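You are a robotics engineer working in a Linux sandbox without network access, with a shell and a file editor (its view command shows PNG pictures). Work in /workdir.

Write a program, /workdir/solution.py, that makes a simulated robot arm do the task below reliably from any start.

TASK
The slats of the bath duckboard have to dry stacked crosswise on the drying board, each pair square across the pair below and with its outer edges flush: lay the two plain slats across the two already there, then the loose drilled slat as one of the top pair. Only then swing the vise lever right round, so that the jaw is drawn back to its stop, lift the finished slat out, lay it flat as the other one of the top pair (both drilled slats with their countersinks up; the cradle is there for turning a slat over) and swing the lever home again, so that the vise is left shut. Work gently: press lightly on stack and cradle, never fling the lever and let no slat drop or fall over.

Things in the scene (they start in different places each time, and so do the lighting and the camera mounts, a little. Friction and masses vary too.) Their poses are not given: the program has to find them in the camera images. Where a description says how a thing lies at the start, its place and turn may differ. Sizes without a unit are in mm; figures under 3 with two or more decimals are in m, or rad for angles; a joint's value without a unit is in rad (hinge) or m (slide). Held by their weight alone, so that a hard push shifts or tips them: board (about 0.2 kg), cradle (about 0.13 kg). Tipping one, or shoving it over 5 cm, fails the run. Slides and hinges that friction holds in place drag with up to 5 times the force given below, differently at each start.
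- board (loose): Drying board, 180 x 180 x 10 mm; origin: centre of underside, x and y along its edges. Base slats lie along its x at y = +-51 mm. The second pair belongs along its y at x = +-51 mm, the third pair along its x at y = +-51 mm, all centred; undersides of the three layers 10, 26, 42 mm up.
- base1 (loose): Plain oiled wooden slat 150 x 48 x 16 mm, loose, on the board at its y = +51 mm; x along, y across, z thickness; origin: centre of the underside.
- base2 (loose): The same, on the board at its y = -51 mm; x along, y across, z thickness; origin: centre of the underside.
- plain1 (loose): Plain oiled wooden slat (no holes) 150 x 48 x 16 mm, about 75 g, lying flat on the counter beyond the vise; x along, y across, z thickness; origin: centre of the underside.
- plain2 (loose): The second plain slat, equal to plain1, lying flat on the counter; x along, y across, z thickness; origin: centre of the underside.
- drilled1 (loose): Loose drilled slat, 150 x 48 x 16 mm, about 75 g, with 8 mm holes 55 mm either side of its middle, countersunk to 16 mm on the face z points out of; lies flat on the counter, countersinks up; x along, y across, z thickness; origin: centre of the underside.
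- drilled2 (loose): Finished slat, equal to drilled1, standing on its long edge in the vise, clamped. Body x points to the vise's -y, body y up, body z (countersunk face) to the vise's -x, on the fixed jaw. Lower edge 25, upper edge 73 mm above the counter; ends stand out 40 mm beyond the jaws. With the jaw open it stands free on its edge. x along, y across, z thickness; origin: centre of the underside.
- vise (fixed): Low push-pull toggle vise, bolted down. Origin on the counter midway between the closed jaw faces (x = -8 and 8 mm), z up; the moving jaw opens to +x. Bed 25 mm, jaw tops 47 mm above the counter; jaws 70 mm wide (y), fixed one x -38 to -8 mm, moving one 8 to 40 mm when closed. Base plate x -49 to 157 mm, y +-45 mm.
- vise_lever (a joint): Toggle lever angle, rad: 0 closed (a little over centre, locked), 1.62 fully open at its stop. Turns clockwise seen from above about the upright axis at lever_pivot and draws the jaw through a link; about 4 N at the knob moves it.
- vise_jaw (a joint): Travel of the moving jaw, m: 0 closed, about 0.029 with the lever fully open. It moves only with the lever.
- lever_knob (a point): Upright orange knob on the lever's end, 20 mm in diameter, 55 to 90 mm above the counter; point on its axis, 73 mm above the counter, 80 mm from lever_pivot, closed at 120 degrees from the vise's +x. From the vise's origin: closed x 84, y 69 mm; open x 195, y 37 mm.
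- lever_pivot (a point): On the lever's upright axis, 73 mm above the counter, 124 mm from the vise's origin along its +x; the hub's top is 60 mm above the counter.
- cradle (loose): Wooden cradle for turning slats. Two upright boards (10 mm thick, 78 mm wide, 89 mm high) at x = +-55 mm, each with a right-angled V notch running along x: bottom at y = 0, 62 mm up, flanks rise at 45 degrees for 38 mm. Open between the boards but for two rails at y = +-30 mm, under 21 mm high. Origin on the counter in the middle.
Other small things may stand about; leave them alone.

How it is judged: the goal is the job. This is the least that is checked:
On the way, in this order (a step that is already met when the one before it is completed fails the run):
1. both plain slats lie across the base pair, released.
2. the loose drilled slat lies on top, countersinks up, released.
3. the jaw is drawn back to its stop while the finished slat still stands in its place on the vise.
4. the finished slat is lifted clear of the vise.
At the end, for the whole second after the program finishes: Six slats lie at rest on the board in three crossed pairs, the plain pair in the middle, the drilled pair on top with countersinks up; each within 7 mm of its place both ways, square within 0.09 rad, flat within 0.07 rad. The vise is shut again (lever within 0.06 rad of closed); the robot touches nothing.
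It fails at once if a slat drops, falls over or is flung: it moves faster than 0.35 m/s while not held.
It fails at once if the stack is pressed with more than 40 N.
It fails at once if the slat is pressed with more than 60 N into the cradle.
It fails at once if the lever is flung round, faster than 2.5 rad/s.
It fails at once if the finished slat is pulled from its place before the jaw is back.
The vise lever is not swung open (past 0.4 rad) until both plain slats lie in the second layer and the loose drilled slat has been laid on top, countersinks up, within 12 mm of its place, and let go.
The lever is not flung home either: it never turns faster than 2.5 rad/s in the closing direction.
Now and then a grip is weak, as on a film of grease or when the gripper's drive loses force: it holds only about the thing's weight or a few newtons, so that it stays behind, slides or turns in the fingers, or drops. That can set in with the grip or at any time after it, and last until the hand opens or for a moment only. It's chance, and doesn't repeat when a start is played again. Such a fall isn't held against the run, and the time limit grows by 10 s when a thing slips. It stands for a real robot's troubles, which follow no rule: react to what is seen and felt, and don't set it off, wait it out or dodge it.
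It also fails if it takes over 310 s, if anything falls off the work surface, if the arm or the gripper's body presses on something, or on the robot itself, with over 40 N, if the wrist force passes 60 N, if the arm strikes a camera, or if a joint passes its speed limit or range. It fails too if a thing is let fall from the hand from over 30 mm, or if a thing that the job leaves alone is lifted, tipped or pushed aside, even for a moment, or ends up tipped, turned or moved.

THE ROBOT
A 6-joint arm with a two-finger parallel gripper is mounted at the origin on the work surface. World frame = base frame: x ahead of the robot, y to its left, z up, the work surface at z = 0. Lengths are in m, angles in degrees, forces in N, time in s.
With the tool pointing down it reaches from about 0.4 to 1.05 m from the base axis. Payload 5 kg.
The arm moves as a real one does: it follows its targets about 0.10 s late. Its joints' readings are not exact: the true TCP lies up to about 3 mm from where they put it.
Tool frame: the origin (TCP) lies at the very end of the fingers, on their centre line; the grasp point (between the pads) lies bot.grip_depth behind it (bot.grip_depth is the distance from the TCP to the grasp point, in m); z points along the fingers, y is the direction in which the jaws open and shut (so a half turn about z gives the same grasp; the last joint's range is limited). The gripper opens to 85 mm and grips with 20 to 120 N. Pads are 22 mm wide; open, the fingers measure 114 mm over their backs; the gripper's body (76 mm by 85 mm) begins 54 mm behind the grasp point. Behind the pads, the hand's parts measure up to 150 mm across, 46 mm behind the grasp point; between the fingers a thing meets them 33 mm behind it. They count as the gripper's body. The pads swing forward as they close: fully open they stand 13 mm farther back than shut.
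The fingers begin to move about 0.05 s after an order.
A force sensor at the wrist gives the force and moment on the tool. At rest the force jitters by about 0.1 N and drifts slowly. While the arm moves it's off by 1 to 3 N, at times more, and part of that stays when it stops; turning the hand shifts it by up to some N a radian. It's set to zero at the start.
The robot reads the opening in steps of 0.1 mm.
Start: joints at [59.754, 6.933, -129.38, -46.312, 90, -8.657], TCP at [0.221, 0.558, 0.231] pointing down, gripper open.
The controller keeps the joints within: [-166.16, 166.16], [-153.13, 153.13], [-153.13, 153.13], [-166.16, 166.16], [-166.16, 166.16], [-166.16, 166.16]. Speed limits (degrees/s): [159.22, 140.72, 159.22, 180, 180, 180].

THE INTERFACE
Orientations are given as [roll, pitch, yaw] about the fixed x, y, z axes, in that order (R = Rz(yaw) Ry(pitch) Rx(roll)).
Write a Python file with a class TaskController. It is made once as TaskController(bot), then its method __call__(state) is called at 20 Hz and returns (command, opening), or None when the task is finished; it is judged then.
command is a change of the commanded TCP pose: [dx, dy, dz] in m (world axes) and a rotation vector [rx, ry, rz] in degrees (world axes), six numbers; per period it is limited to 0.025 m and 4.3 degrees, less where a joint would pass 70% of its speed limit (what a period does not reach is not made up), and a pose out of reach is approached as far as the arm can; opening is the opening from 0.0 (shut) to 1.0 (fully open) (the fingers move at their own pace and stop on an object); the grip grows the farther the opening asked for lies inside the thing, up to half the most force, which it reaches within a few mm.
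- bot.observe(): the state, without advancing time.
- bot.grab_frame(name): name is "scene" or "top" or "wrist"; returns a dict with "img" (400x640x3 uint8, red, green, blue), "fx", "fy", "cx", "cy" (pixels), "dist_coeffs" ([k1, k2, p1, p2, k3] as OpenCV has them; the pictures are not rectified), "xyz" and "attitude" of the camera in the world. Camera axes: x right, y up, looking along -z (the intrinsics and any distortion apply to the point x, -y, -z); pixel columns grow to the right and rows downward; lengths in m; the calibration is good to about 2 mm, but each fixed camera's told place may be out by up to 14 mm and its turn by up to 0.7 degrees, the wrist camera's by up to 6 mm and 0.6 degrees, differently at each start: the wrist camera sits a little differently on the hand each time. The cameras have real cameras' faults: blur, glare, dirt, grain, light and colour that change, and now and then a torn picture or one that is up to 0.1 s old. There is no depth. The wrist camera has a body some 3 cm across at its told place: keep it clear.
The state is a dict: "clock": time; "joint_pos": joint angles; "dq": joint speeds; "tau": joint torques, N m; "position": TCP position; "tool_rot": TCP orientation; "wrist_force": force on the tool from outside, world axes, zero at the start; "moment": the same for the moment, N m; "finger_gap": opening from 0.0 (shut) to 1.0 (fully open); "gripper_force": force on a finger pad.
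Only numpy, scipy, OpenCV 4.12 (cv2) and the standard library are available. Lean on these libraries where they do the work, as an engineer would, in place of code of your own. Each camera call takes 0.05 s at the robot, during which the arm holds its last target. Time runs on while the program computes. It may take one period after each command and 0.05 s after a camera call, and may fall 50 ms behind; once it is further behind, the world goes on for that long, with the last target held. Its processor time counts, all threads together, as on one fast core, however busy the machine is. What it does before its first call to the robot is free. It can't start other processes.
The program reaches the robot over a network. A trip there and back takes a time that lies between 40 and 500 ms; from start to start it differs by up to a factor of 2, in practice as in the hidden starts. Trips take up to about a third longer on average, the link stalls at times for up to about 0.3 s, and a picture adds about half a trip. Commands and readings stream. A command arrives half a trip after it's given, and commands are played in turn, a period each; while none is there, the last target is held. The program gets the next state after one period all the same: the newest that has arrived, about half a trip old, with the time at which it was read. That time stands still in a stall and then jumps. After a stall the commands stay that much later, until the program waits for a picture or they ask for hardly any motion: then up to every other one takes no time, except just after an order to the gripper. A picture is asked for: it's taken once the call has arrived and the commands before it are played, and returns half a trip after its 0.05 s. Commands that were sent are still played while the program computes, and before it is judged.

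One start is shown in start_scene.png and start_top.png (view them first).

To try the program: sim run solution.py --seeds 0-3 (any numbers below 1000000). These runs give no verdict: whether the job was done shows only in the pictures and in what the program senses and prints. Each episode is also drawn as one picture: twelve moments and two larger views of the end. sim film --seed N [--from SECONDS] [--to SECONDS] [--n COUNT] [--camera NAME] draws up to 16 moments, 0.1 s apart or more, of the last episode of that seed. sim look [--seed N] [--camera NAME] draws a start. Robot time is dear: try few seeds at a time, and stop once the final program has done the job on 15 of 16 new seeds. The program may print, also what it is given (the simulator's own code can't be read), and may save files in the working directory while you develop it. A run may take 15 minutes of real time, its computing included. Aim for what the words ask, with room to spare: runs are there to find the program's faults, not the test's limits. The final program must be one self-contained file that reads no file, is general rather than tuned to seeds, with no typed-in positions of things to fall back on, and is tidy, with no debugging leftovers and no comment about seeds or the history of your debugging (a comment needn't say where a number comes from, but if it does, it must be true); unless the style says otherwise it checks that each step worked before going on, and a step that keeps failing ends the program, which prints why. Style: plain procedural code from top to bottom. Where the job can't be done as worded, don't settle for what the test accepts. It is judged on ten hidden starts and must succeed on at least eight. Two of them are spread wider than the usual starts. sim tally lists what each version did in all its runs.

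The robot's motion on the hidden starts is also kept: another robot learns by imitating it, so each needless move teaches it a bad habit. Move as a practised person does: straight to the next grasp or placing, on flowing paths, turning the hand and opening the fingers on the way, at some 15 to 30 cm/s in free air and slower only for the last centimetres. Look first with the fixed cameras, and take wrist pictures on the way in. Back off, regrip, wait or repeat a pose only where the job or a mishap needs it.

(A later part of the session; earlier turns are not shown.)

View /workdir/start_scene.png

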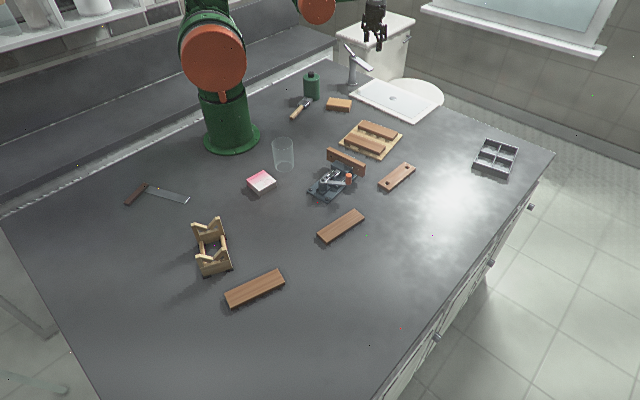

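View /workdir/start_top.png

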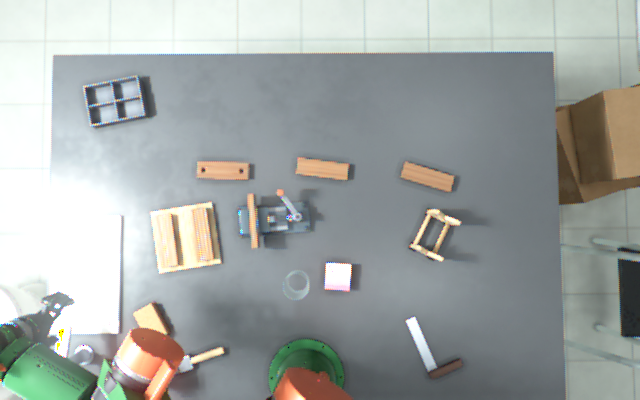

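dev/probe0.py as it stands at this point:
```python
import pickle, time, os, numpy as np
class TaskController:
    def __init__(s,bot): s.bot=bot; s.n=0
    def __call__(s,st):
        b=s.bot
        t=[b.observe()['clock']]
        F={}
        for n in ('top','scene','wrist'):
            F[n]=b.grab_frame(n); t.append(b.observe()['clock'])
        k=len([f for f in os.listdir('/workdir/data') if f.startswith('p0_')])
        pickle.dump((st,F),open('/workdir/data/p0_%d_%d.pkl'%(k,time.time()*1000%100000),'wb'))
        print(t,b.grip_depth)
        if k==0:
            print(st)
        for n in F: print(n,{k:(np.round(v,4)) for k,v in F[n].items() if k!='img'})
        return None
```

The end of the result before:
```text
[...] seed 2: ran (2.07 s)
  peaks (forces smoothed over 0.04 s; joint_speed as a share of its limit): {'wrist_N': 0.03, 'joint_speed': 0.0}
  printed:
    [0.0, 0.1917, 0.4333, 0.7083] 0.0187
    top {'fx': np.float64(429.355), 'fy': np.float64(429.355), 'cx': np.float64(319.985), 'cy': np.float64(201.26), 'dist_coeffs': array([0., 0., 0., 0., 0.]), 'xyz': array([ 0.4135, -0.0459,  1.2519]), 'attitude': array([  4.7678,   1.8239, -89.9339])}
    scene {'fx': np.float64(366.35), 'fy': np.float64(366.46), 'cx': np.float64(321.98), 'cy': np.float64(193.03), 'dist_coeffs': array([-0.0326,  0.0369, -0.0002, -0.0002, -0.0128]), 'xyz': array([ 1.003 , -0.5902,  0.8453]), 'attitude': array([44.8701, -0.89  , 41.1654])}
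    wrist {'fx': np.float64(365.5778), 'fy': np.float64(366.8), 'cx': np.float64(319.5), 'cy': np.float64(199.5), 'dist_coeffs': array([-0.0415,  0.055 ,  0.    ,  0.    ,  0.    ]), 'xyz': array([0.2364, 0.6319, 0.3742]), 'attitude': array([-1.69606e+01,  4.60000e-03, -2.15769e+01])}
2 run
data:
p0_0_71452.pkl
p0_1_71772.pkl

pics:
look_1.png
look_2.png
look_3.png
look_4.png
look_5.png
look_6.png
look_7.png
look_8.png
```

```bash
cd /workdir; sed -i '/if k==0/,/for n in F: print/d' dev/probe0.py; sim run dev/probe0.py --seeds 3-16 | grep -v -e peaks -e printed; ls data
cat > dev/rect.py <<'E'
import pickle,glob,cv2,numpy as np
from scipy.spatial.transform import Rotation as Rot
def proj(f,P):
    R=Rot.from_euler('xyz',f['attitude'],degrees=True).as_matrix()
    q=(P-f['xyz'])@R*[1,-1,-1]
    K=np.array([[f['fx'],0,f['cx']],[0,f['fy'],f['cy']],[0,0,1]])
    return cv2.projectPoints(q.reshape(-1,3),np.zeros(3),np.zeros(3),K,np.array(f['dist_coeffs']))[0].reshape(P.shape[:-1]+(2,))
fs=sorted(glob.glob('data/p0_*'),key=lambda s:int(s.split('_')[1]))
O=[]
for fn in fs:
    st,F=pickle.load(open(fn,'rb'))
    X,Y=np.meshgrid(np.arange(.95,.25,-.002),np.arange(.6,-.65,-.002),indexing='ij')
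    u=proj(F['top'],np.dstack([X,Y,X*0+.016])).astype(np.float32)
    O.append(cv2.remap(F['top']['img'][...,::-1],u,None,cv2.INTER_CUBIC))
cv2.imwrite('m.png',np.vstack([np.hstack(O[k:k+3]) for k in range(0,15,3)]))
E
python3 dev/rect.py
```

View /workdir/m.png

```text
seed 3: ran (2.16 s)
    [0.0, 0.2, 0.4917, 0.7833] 0.0187
seed 4: ran (2.24 s)
    [0.0, 0.225, 0.5333, 0.8583] 0.0187
seed 5: ran (2.13 s)
    [0.0, 0.2, 0.4667, 0.7417] 0.0187
seed 6: ran (2.0 s)
    [0.0, 0.175, 0.4083, 0.6417] 0.0187
seed 7: ran (2.4 s)
    [0.0, 0.2583, 0.6167, 0.9917] 0.0187
seed 8: ran (2.05 s)
    [0.0, 0.2083, 0.4417, 0.6833] 0.0187
seed 9: ran (2.27 s)
    [0.0, 0.2417, 0.5583, 0.875] 0.0187
seed 10: ran (2.02 s)
    [0.0, 0.175, 0.4083, 0.6583] 0.0187
seed 11: ran (2.24 s)
    [0.0, 0.2083, 0.5083, 0.8583] 0.0187
seed 12: ran (2.2 s)
    [0.0, 0.225, 0.5333, 0.825] 0.0187
seed 13: ran (2.26 s)
    [0.0, 0.225, 0.5333, 0.875] 0.0187
seed 14: ran (2.27 s)
    [0.0, 0.2333, 0.5583, 0.875] 0.0187
seed 15: ran (2.02 s)
    [0.0, 0.1833, 0.4167, 0.6583] 0.0187
seed 16: ran (2.15 s)
    [0.0, 0.2083, 0.5, 0.775] 0.0187
14 run
p0_0_71452.pkl
p0_10_98335.pkl
p0_11_98848.pkl
p0_12_98890.pkl
p0_13_98978.pkl
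p0_14_2675.pkl
p0_15_2920.pkl
p0_1_71772.pkl
p0_2_88423.pkl
p0_3_88447.pkl
p0_4_88514.pkl
p0_5_88541.pkl
p0_6_93473.pkl
p0_7_93597.pkl
p0_8_93601.pkl
p0_9_93850.pkl
```

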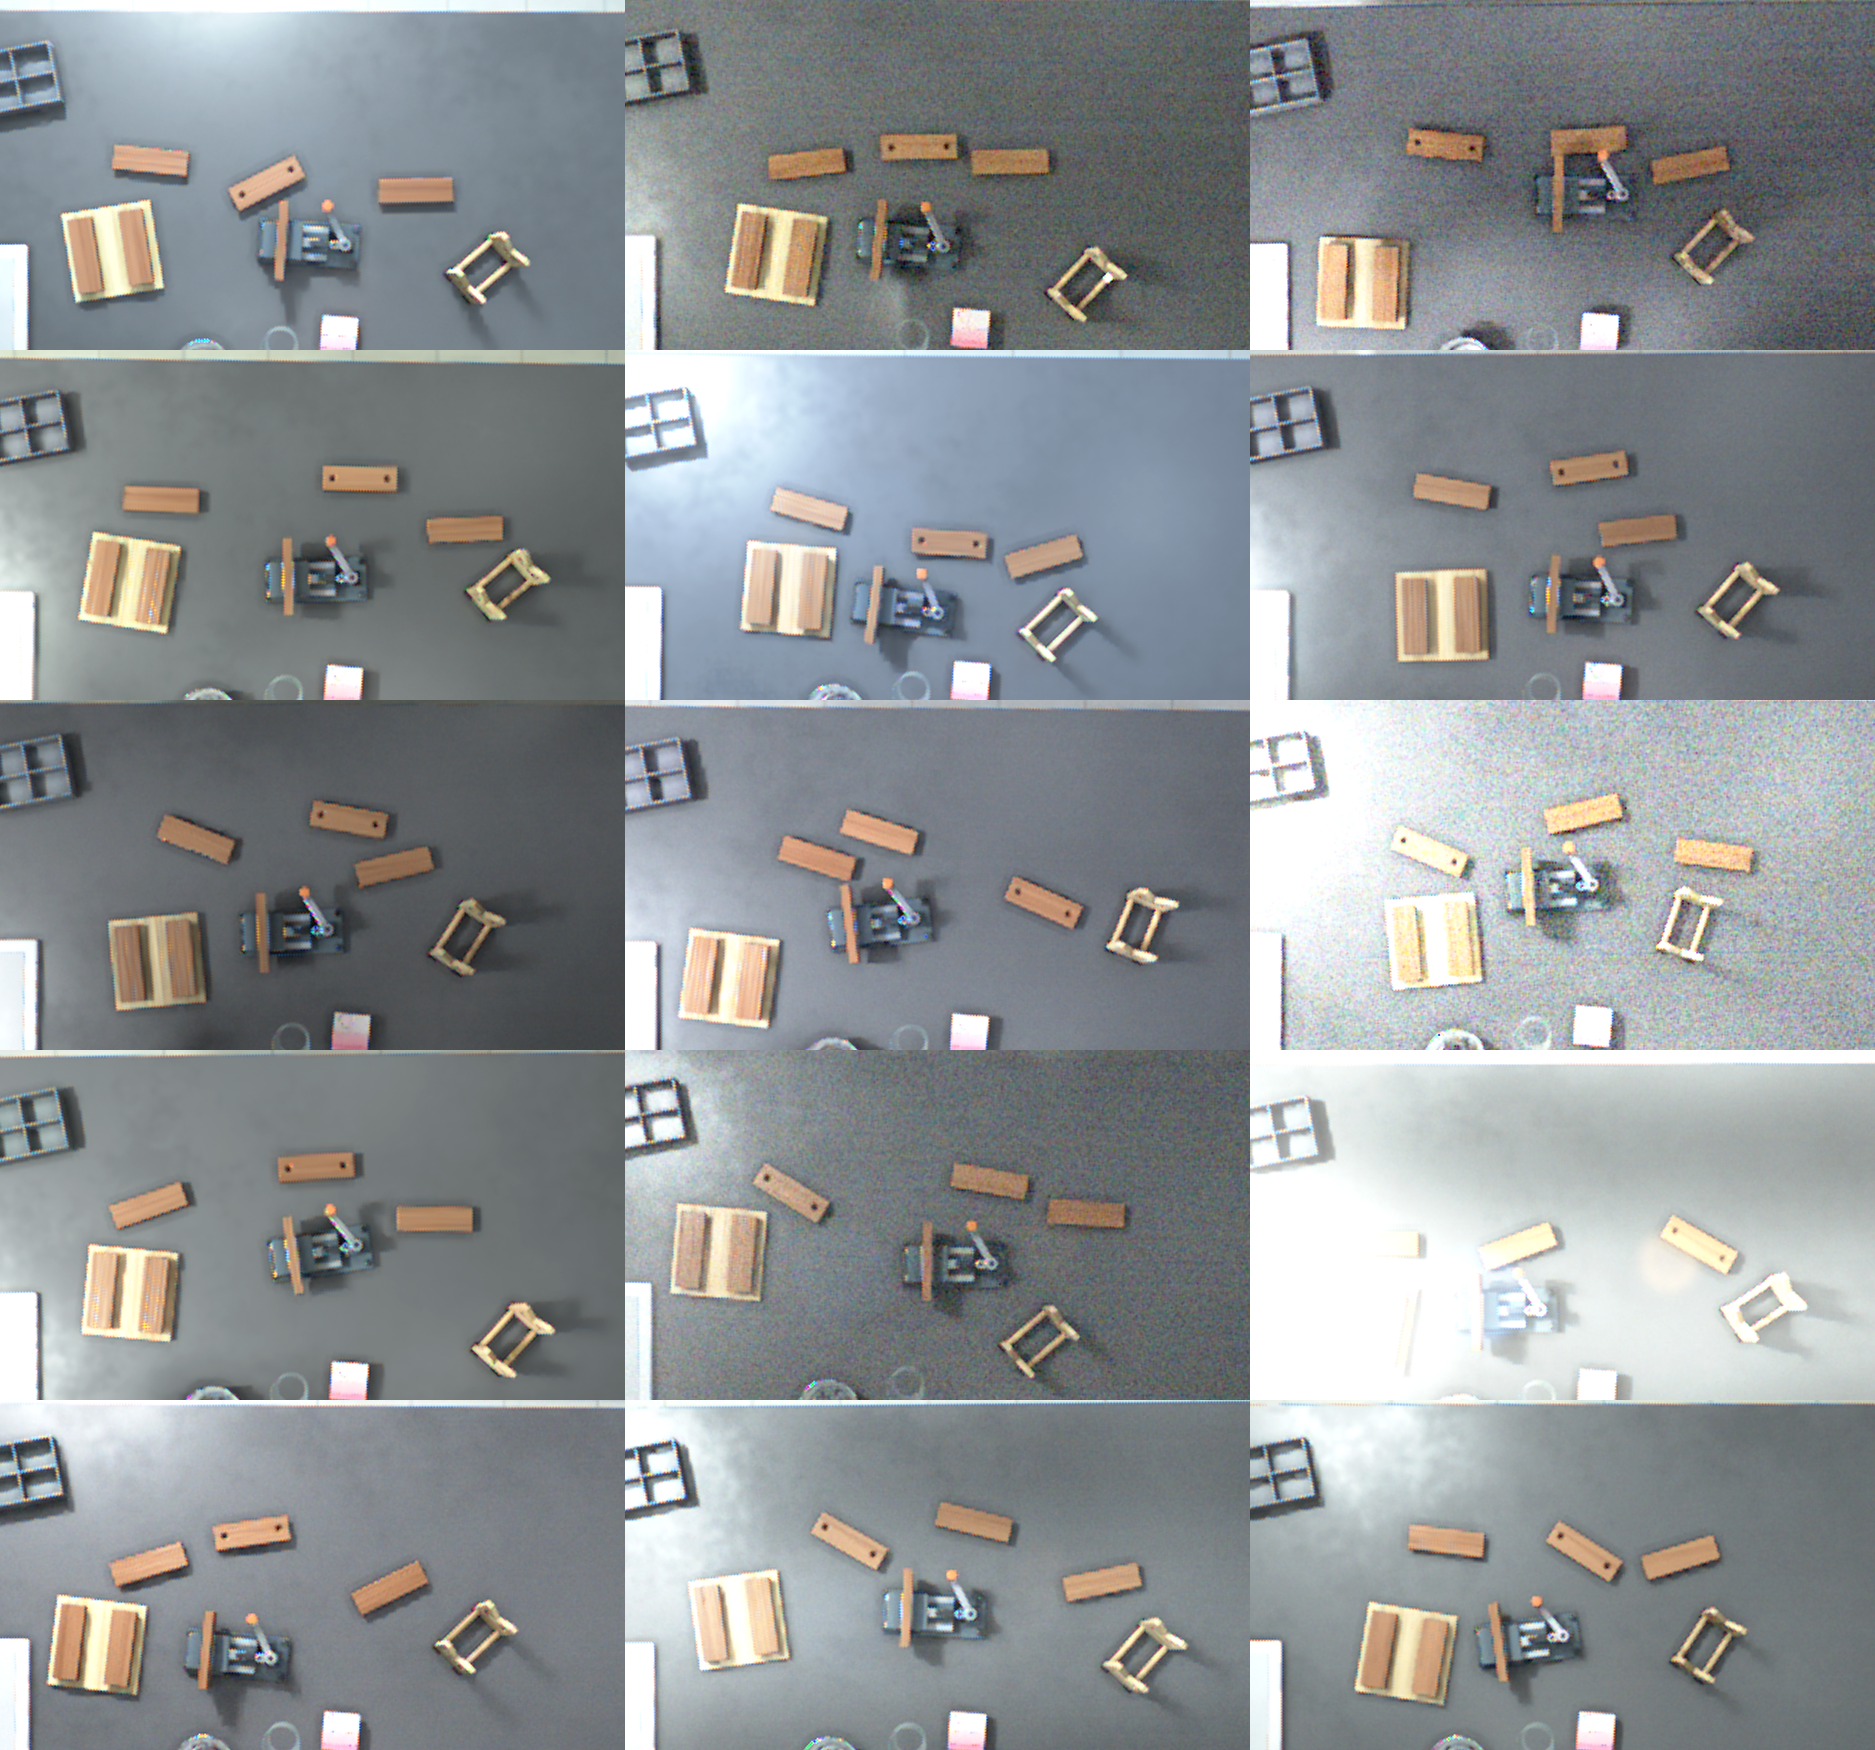

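```bash
cd /workdir; sed "s/'top'/'scene'/g" dev/rect.py > dev/rect2.py; python3 dev/rect2.py
```

View /workdir/m.png

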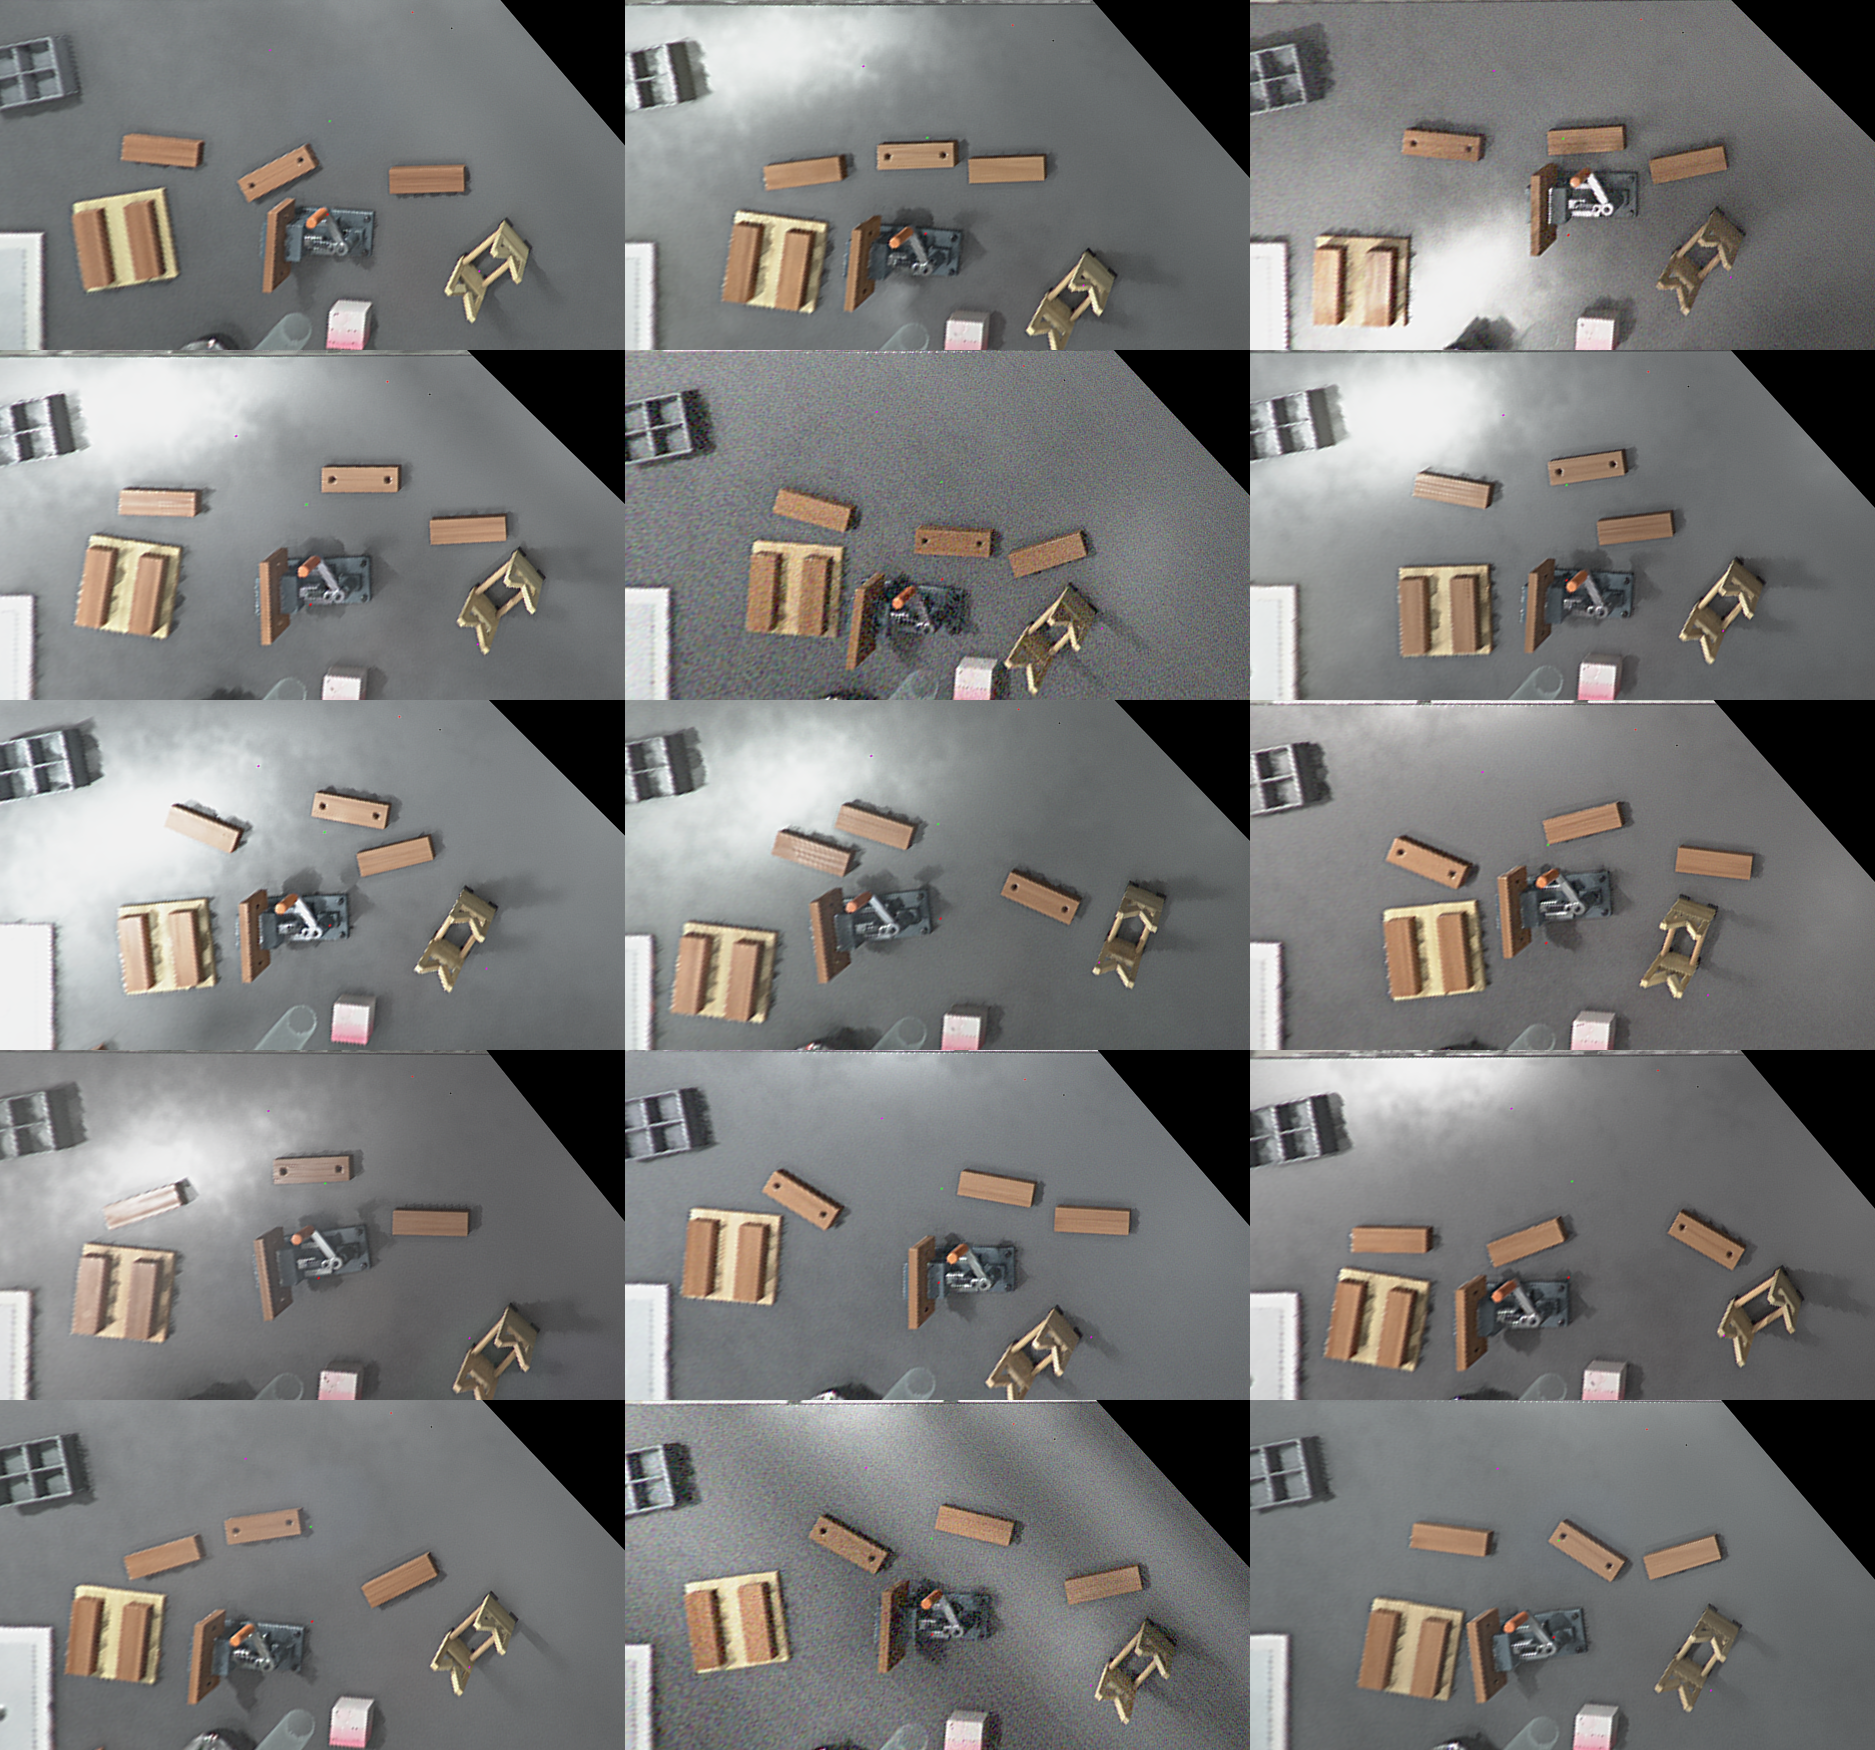

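```bash
cd /workdir; cat > dev/coarse.py <<'E'
import cv2, numpy as np
from scipy.spatial.transform import Rotation
from types import SimpleNamespace
cv2.setNumThreads(1)
def pose(xyz=(0,0,0), rpy=(0,0,0)):
    T=np.eye(4); T[:3,:3]=Rotation.from_euler('xyz',rpy,degrees=True).as_matrix(); T[:3,3]=xyz; return T
def apply(T,P): return P@T[:3,:3].T+T[:3,3]
def box(x0,x1,y0,y1,z0,z1):
    return np.array([(x,y,z) for x in (x0,x1) for y in (y0,y1) for z in (z0,z1)])/1000
def pixels(f,q):
    z=np.maximum(-q[...,2],1e-3); x=q[...,0]/z; y=-q[...,1]/z
    k1,k2,p1,p2,k3=f['dist_coeffs']; r=np.minimum(x*x+y*y,1.5); g=1+r*(k1+r*(k2+r*k3))
    return np.stack([f['fx']*(x*g+2*p1*x*y+p2*(r+2*x*x))+f['cx'],f['fy']*(y*g+p1*(r+2*y*y)+2*p2*x*y)+f['cy']],-1)
def cradle_parts():
    P=[]
    for x in (-55,55):
        for s in (-1,1):
            P.append(np.array([(x+d,s*y,z) for d in (-5,5) for y,z in ((0,0),(39,0),(39,77),(27,89),(0,62))])/1000)
    return P+[box(-50,50,y-6,y+6,8,20) for y in (-30,30)]
SHAPES=dict(
 slat=(.012,180,[(1,[box(-75,75,-24,24,0,16)])]),
 board=(.012,90,[(1,[box(-90,90,-90,90,0,10),box(-75,75,-75,75,10,26)])]),
 vise=(.06,360,[(.6,[box(-8,8,-75,75,35,73)]),(.4,[box(76,92,61,77,60,90)])]),
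 cradle=(.045,180,[(1,cradle_parts())]))
CELL=.005
X0,Y0,NX,NY=.1,-.85,200,340
def warmth(img):
    im=cv2.GaussianBlur(img,(0,0),.8).astype(np.float32)
    return (im[...,0]-im[...,2])/(im[...,0]+im[...,2]+20)
def plan_view(f,img,z,x0=X0,y0=Y0,nx=NX,ny=NY,cell=CELL):
    g=np.stack(np.broadcast_arrays(x0+cell*np.arange(nx)[:,None],y0+cell*np.arange(ny),z),-1)
    u=pixels(f,apply(np.linalg.inv(f['T']),g)).astype(np.float32)
    return cv2.remap(img,u,None,cv2.INTER_LINEAR)
def outline(parts,T,eye,z,half):
    m=np.zeros((2*half+1,)*2,np.uint8)
    for p in parts:
        w=apply(T,p); q=eye[:2]+(w[:,:2]-eye[:2])*((eye[2]-z)/(eye[2]-w[:,2:]))
        c=((q-T[:2,3])/CELL+half)[:,::-1]
        cv2.fillConvexPoly(m,cv2.convexHull(np.round(c*16).astype(np.int32)),1,8,4)
    return m
def template(kind,T,eye,half=28):
    z,_,groups=SHAPES[kind]; k=0
    for w,parts in groups:
        m=outline(parts,T,eye,z,half); ring=cv2.dilate(m,np.ones((7,7),np.uint8))-m
        k=k+w*(m/max(m.sum(),1)-ring/max(ring.sum(),1))
    return k.astype(np.float32)
E
cat > dev/t1.py <<'E'
import sys; sys.path.insert(0,'dev')
from coarse import *
import pickle,glob
fs=sorted(glob.glob('data/p0_*'),key=lambda s:int(s.split('_')[1]))
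O=[];W=[]
for fn in fs:
    st,F=pickle.load(open(fn,'rb')); row=[]
    for n in ('top','scene'):
        f=F[n]; f['T']=pose(f['xyz'],f['attitude'])
        w=plan_view(f,warmth(f['img']),.012); w-=np.median(w[30:150,70:270])
        row.append((np.clip((w-.02)/.08,0,1)*255).astype(np.uint8)[::-1,::-1])
    O.append(np.hstack(row)); W.append(F['wrist']['img'][...,::-1])
cv2.imwrite('m.png',np.vstack([np.hstack(O[k:k+2]) for k in range(0,16,2)]))
cv2.imwrite('m2.png',np.vstack([np.hstack(W[k:k+3]) for k in range(0,12,3)]))
E
python3 dev/t1.py
```

View /workdir/m.png

View /workdir/m2.png

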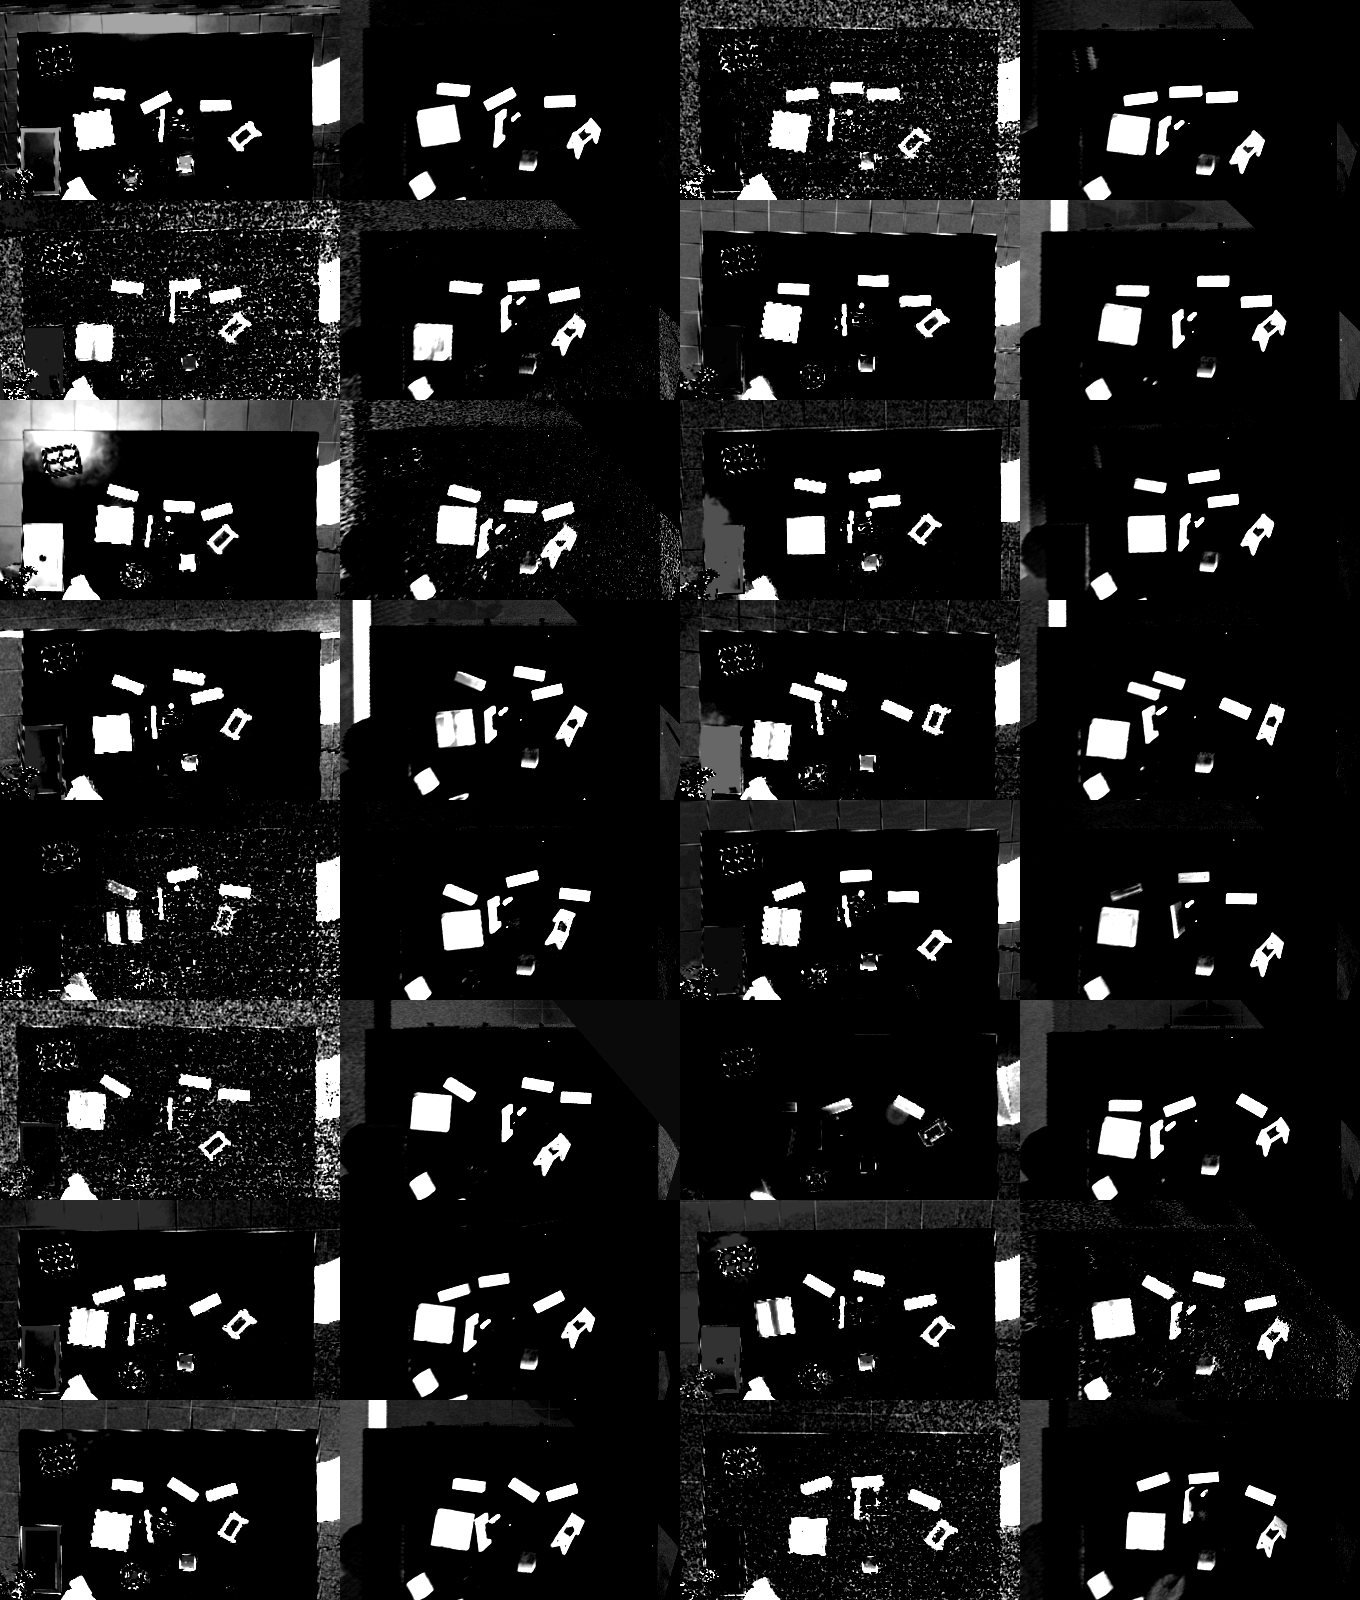

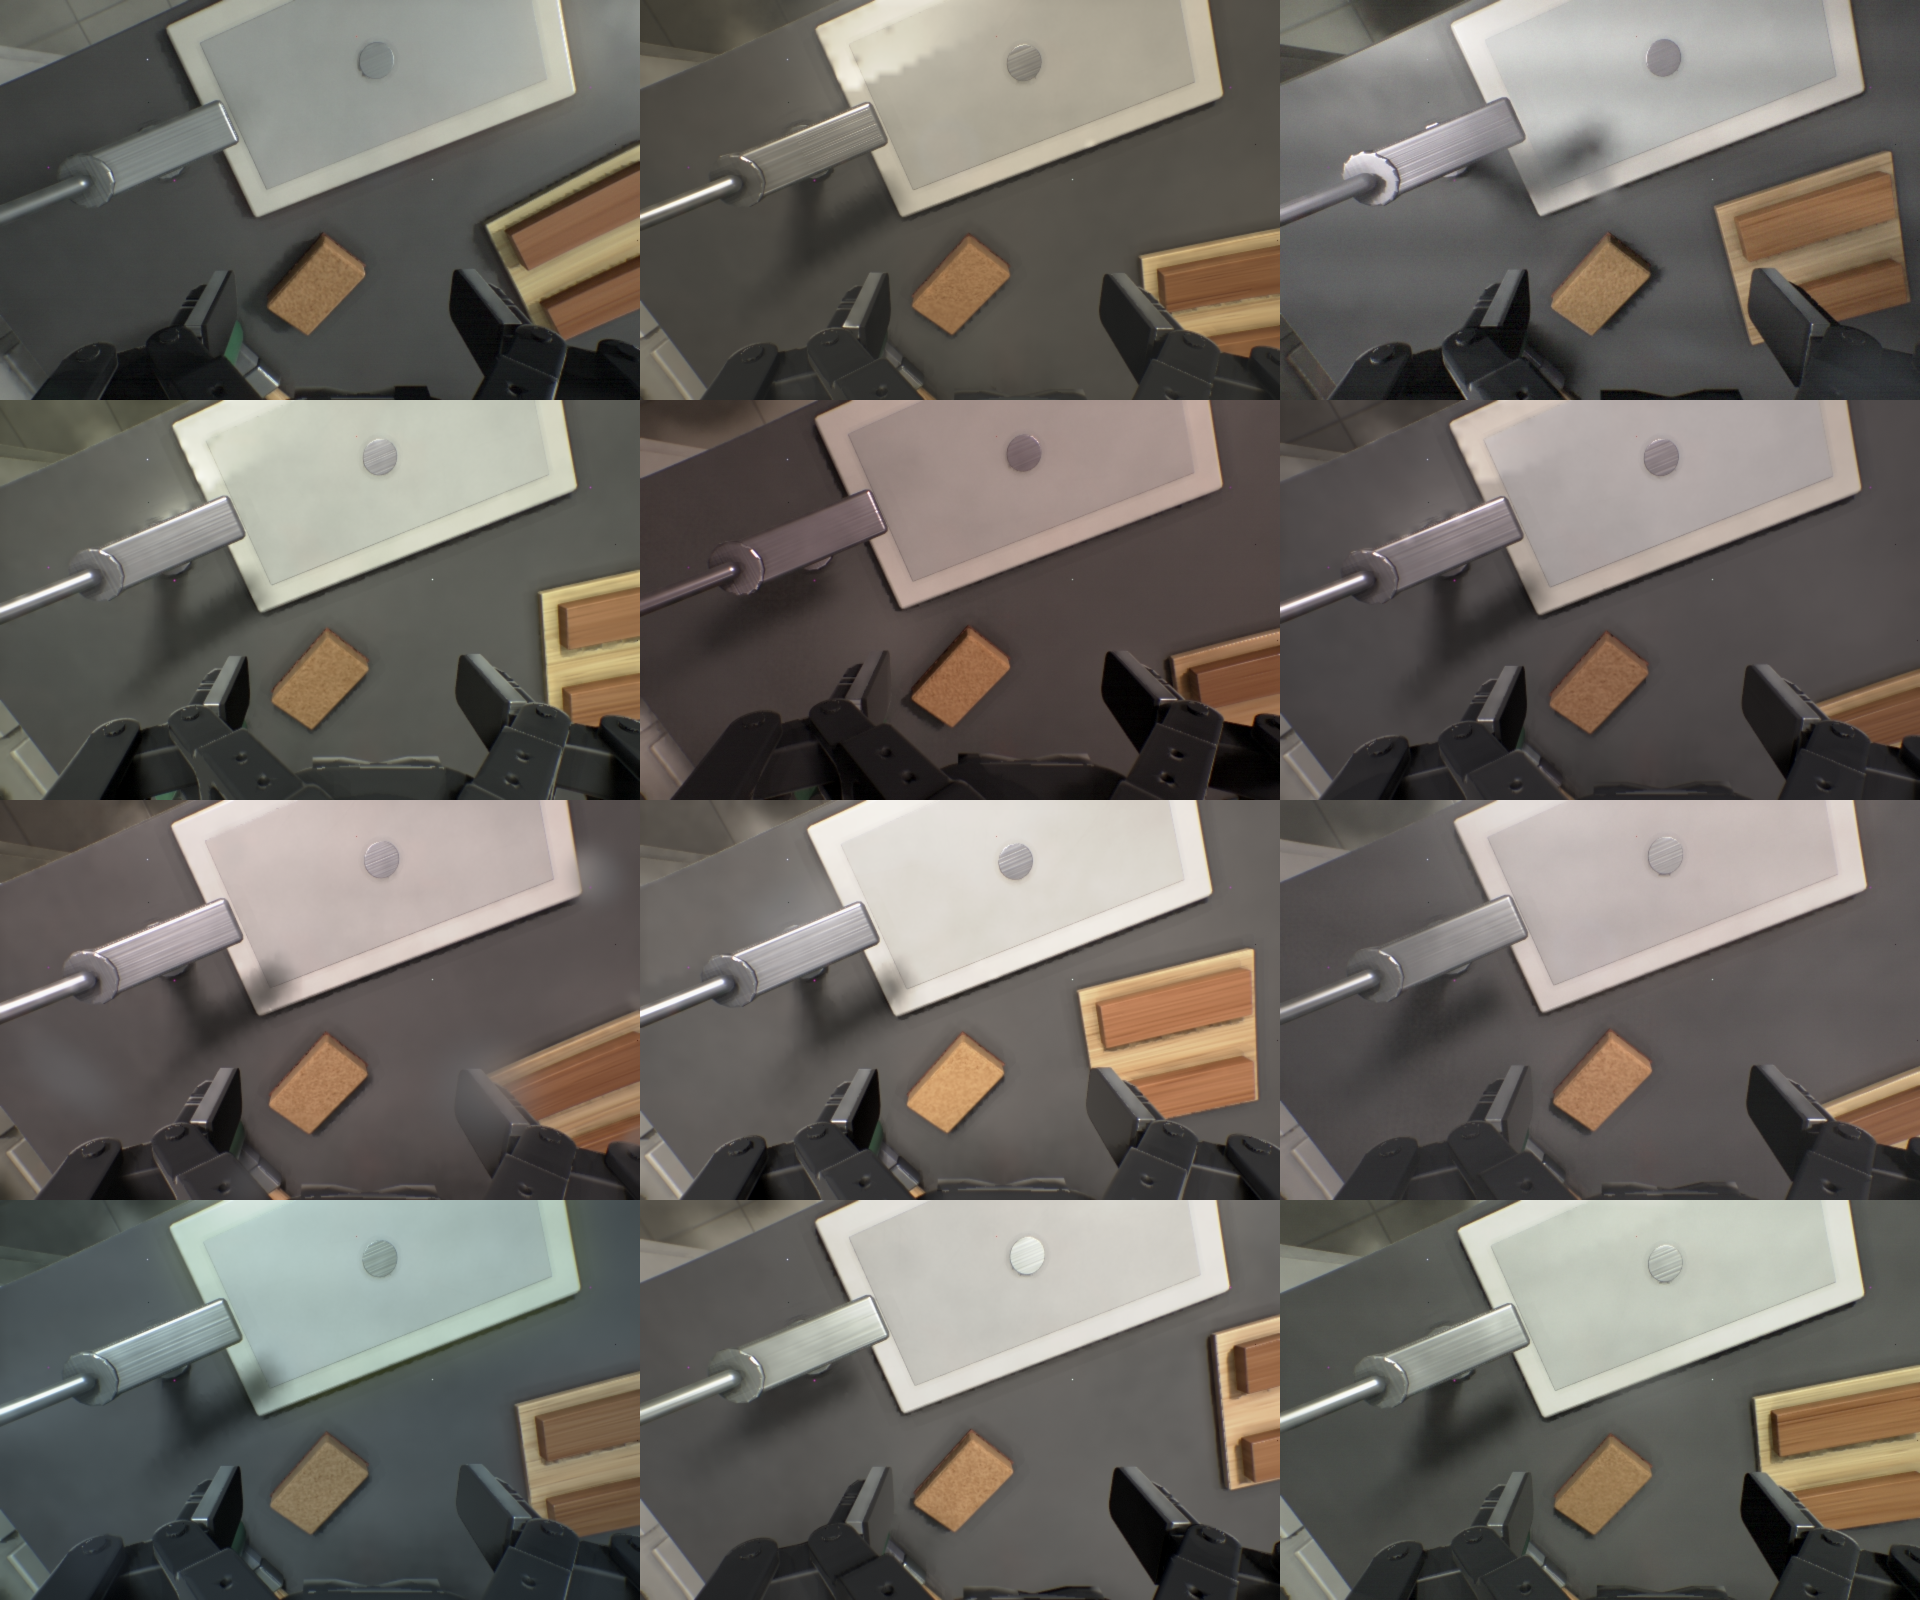

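```bash
cd /workdir; cat >> dev/coarse.py <<'E'
def prepare(f):
    f['T']=pose(f['xyz'],f['attitude'])
    w=warmth(f['img']); g=plan_view(f,w,0,.3,-.5,30,50,.02)
    f['wood']=np.clip((w-np.median(g)-.02)/.08,0,1)
    return f
def match(kind,views,c,reach,yaws,half=28):
    z=SHAPES[kind][0]; n=int(reach/CELL)+3; vols=[]
    for f in views:
        m=plan_view(f,f['wood'],z,c[0]-(n+half)*CELL,c[1]-(n+half)*CELL,2*(n+half)+1,2*(n+half)+1)
        if m.sum()<30: vols.append(np.zeros((len(yaws),2*n+1,2*n+1),np.float32)); continue
        vols.append(np.array([cv2.matchTemplate(m,template(kind,pose((c[0],c[1],0),(0,0,a)),f['T'][:3,3]),cv2.TM_CCORR) for a in yaws]))
    tot=sum(np.array([cv2.dilate(s,np.ones((5,5),np.uint8)) for s in v])*.9+.1*v for v in vols)
    k,i,j=np.unravel_index(tot.argmax(),tot.shape)
    return tot.max()/len(views),np.array([c[0]+(i-n)*CELL,c[1]+(j-n)*CELL]),yaws[k]
def find(kind,views):
    yaws=np.arange(0,SHAPES[kind][1],15)
    s,c,a=max((match(kind,views,(x,y),.11,yaws) for x in (.36,.58,.8) for y in np.arange(-.55,.56,.22)),key=lambda r:r[0])
    R=[match(kind,[f],c,.02,a+np.arange(-12,13,3)) for f in views]
    w=np.array([max(r[0],.01)**3 for r in R]); w/=w.sum()
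    for f,r in zip(views,R):
        T=pose((*r[1],0),(0,0,r[2])) if r[0]>.4 else pose((*c,0),(0,0,a))
        for _,parts in SHAPES[kind][2]:
            for p in parts:
                u=pixels(f,apply(np.linalg.inv(f['T'])@T,p))
                cv2.fillConvexPoly(f['wood'],cv2.convexHull(np.round(u).astype(np.int32)),0)
    return s,w@[r[1] for r in R],w@[r[2] for r in R],[round(float(r[0]),2) for r in R]
E
cat > dev/t1.py <<'E'
import sys; sys.path.insert(0,'dev')
from coarse import *
import pickle,glob,time
fs=sorted(glob.glob('data/p0_*'),key=lambda s:int(s.split('_')[1]))
for fn in fs:
    st,F=pickle.load(open(fn,'rb')); t=time.process_time()
    V=[prepare(F[n]) for n in ('top','scene')]
    print(fn)
    for k in ('board','vise','cradle','slat','slat','slat','slat'):
        s,c,a,r=find(k,V); print('  ',k,round(float(s),2),np.round(c,3),round(a),r,end=';')
    print(time.process_time()-t)
E
python3 dev/t1.py
```

```text
data/p0_0_71452.pkl
   board 0.83 [0.458 0.369] 9 [0.9, 0.93];   vise 0.68 [0.477 0.026] 267 [0.81, 0.78];   cradle 0.77 [ 0.425 -0.375] 131 [0.86, 0.88];   slat 0.87 [0.593 0.057] 117 [0.9, 0.92];   slat 0.87 [ 0.58 -0.24] 91 [0.91, 0.9];   slat 0.79 [0.638 0.292] 84 [0.89, 0.9];   slat 0.27 [ 0.274 -0.085] 102 [0.25, 0.3];2.482540977
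data/p0_1_71772.pkl
   board 0.8 [0.429 0.306] 81 [0.85, 0.92];   vise 0.64 [0.459 0.093] 264 [0.76, 0.8];   cradle 0.78 [ 0.376 -0.309] 135 [0.73, 0.87];   slat 0.79 [0.645 0.018] 90 [0.8, 0.91];   slat 0.79 [ 0.615 -0.162] 93 [0.73, 0.91];   slat 0.73 [0.612 0.245] 98 [0.86, 0.88];   slat 0.33 [ 0.273 -0.108] 118 [0.37, 0.33];2.2842796460000003
data/p0_2_88423.pkl
   board 0.83 [0.382 0.385] -2 [0.84, 0.87];   vise 0.66 [ 0.56  -0.015] 270 [0.56, 0.78];   cradle 0.77 [ 0.452 -0.314] 138 [0.72, 0.85];   slat 0.82 [ 0.62  -0.277] 102 [0.79, 0.9];   slat 0.79 [ 0.672 -0.072] 93 [0.73, 0.87];   slat 0.77 [0.662 0.216] 84 [0.79, 0.88];   slat 0.12 [ 0.26  -0.115] 103 [0.12, 0.14];2.3669839590000006
data/p0_3_88447.pkl
   board 0.83 [0.477 0.35 ] 81 [0.91, 0.92];   vise 0.78 [0.49  0.025] 270 [0.82, 0.8];   cradle 0.77 [ 0.477 -0.408] 132 [0.84, 0.87];   slat 0.9 [ 0.692 -0.12 ] 89 [0.89, 0.91];   slat 0.87 [ 0.592 -0.333] 92 [0.86, 0.89];   slat 0.86 [0.648 0.285] 88 [0.89, 0.87];   slat 0.26 [ 0.251 -0.085] 87 [0.28, 0.27];2.4000220069999996
data/p0_4_88514.pkl
   board 0.85 [0.47  0.272] -3 [0.89, 0.91];   vise 0.62 [0.438 0.096] 262 [0.83, 0.76];   cradle 0.8 [ 0.4  -0.26] 135 [0.82, 0.82];   slat 0.88 [ 0.54  -0.243] 108 [0.88, 0.88];   slat 0.87 [0.632 0.232] 75 [0.87, 0.88];   slat 0.85 [ 0.565 -0.053] 86 [0.88, 0.9];   slat 0.33 [ 0.277 -0.093] 127 [0.4, 0.32];2.4585412410000007
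data/p0_5_88541.pkl
   board 0.9 [0.423 0.22 ] 1 [0.87, 0.92];   vise 0.72 [ 0.462 -0.005] 267 [0.81, 0.8];   cradle 0.8 [ 0.453 -0.36 ] 139 [0.85, 0.87];   slat 0.81 [0.668 0.197] 81 [0.88, 0.82];   slat 0.8 [ 0.715 -0.075] 99 [0.88, 0.87];   slat 0.79 [ 0.59 -0.17] 99 [0.88, 0.87];   slat 0.3 [ 0.263 -0.095] 106 [0.31, 0.3];2.380867212
data/p0_6_93473.pkl
   board 0.79 [0.44  0.283] 6 [0.87, 0.84];   vise 0.74 [0.497 0.07 ] 271 [0.8, 0.77];   cradle 0.79 [ 0.485 -0.325] 147 [0.85, 0.87];   slat 0.85 [ 0.628 -0.187] 103 [0.87, 0.89];   slat 0.82 [ 0.72  -0.097] 78 [0.86, 0.87];   slat 0.71 [0.679 0.207] 69 [0.9, 0.65];   slat 0.31 [ 0.275 -0.093] 87 [0.35, 0.27];2.3998282260000003
data/p0_7_93597.pkl
   board 0.79 [0.398 0.403] -6 [0.89, 0.91];   vise 0.62 [0.502 0.149] 276 [0.82, 0.71];   cradle 0.75 [ 0.503 -0.419] 158 [0.81, 0.87];   slat 0.86 [0.69  0.097] 73 [0.88, 0.87];   slat 0.85 [0.637 0.225] 72 [0.9, 0.84];   slat 0.83 [ 0.55  -0.235] 66 [0.9, 0.91];   slat 0.26 [ 0.274 -0.101] 113 [0.22, 0.32];2.431561921
data/p0_8_93601.pkl
   board 0.68 [0.447 0.237] 5 [0.54, 0.92];   vise 0.69 [0.559 0.043] 273 [0.74, 0.8];   cradle 0.62 [ 0.482 -0.27 ] 162 [0.48, 0.88];   slat 0.82 [ 0.71  -0.062] 104 [0.8, 0.9];   slat 0.74 [ 0.629 -0.327] 84 [0.81, 0.89];   slat 0.62 [0.626 0.248] 68 [0.58, 0.9];   slat 0.19 [ 0.245 -0.086] 108 [0.1, 0.29];2.3551098790000005
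data/p0_9_93850.pkl
   board 0.82 [0.462 0.353] -6 [0.87, 0.89];   vise 0.52 [0.537 0.018] 279 [0.8, 0.56];   cradle 0.8 [ 0.362 -0.407] 138 [0.84, 0.86];   slat 0.88 [ 0.608 -0.263] 90 [0.92, 0.89];   slat 0.82 [ 0.716 -0.026] 93 [0.87, 0.77];   slat 0.55 [0.64  0.305] 108 [0.9, 0.26];   slat 0.28 [ 0.258 -0.102] 101 [0.26, 0.32];2.4346868420000014
data/p0_10_98335.pkl
   board 0.79 [0.537 0.404] -6 [0.85, 0.91];   vise 0.72 [ 0.517 -0.013] 270 [0.74, 0.81];   cradle 0.74 [ 0.361 -0.226] 131 [0.79, 0.87];   slat 0.86 [0.657 0.262] 58 [0.87, 0.9];   slat 0.8 [ 0.679 -0.135] 81 [0.85, 0.9];   slat 0.79 [ 0.613 -0.328] 88 [0.79, 0.88];   slat 0.16 [0.203 0.445] 143 [0.27, 0.33];2.4575984099999992
data/p0_11_98848.pkl
   board 0.44 [0.405 0.355] 81 [0.01, 0.93];   vise 0.41 [0.435 0.125] 273 [0.17, 0.75];   cradle 0.49 [ 0.44 -0.43] 123 [0.22, 0.85];   slat 0.86 [ 0.566 -0.306] 60 [0.83, 0.92];   slat 0.69 [0.56  0.056] 111 [0.59, 0.9];   slat 0.48 [0.565 0.325] 90 [0.0, 0.89];   slat 0.19 [ 0.25  -0.115] 111 [0.0, 0.32];2.3918102800000014
data/p0_12_98890.pkl
   board 0.77 [0.468 0.394] -6 [0.89, 0.92];   vise 0.64 [0.454 0.168] 266 [0.82, 0.78];   cradle 0.8 [ 0.478 -0.348] 135 [0.83, 0.86];   slat 0.85 [ 0.58  -0.187] 117 [0.9, 0.9];   slat 0.84 [0.627 0.295] 108 [0.87, 0.86];   slat 0.78 [0.69  0.087] 99 [0.87, 0.87];   slat 0.26 [ 0.274 -0.106] 88 [0.24, 0.28];2.3225615870000027
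data/p0_13_98978.pkl
   board 0.75 [0.504 0.381] 9 [0.76, 0.9];   vise 0.68 [0.526 0.035] 267 [0.85, 0.75];   cradle 0.77 [ 0.435 -0.428] 140 [0.83, 0.82];   slat 0.87 [0.665 0.155] 60 [0.91, 0.89];   slat 0.86 [ 0.703 -0.098] 76 [0.87, 0.86];   slat 0.85 [ 0.582 -0.355] 102 [0.87, 0.89];   slat 0.29 [ 0.26 -0.09] 116 [0.26, 0.33];2.479816966999998
data/p0_14_2675.pkl
   board 0.82 [0.445 0.29 ] 81 [0.9, 0.9];   vise 0.64 [0.465 0.098] 276 [0.81, 0.74];   cradle 0.8 [ 0.458 -0.31 ] 146 [0.88, 0.86];   slat 0.88 [ 0.635 -0.263] 108 [0.89, 0.9];   slat 0.88 [ 0.648 -0.07 ] 60 [0.89, 0.89];   slat 0.79 [0.67  0.208] 83 [0.9, 0.9];   slat 0.29 [ 0.268 -0.1  ] 90 [0.3, 0.29];2.449167926000001
data/p0_15_2920.pkl
   board 0.85 [0.426 0.218] -4 [0.85, 0.92];   vise 0.52 [ 0.586 -0.032] 266 [0.56, 0.59];   cradle 0.67 [ 0.43  -0.433] 141 [0.78, 0.77];   slat 0.82 [0.68  0.173] 108 [0.86, 0.88];   slat 0.77 [ 0.697 -0.078] 94 [0.83, 0.81];   slat 0.76 [ 0.611 -0.364] 68 [0.85, 0.88];   slat 0.32 [ 0.261 -0.101] 88 [0.34, 0.31];2.4481675839999966
```

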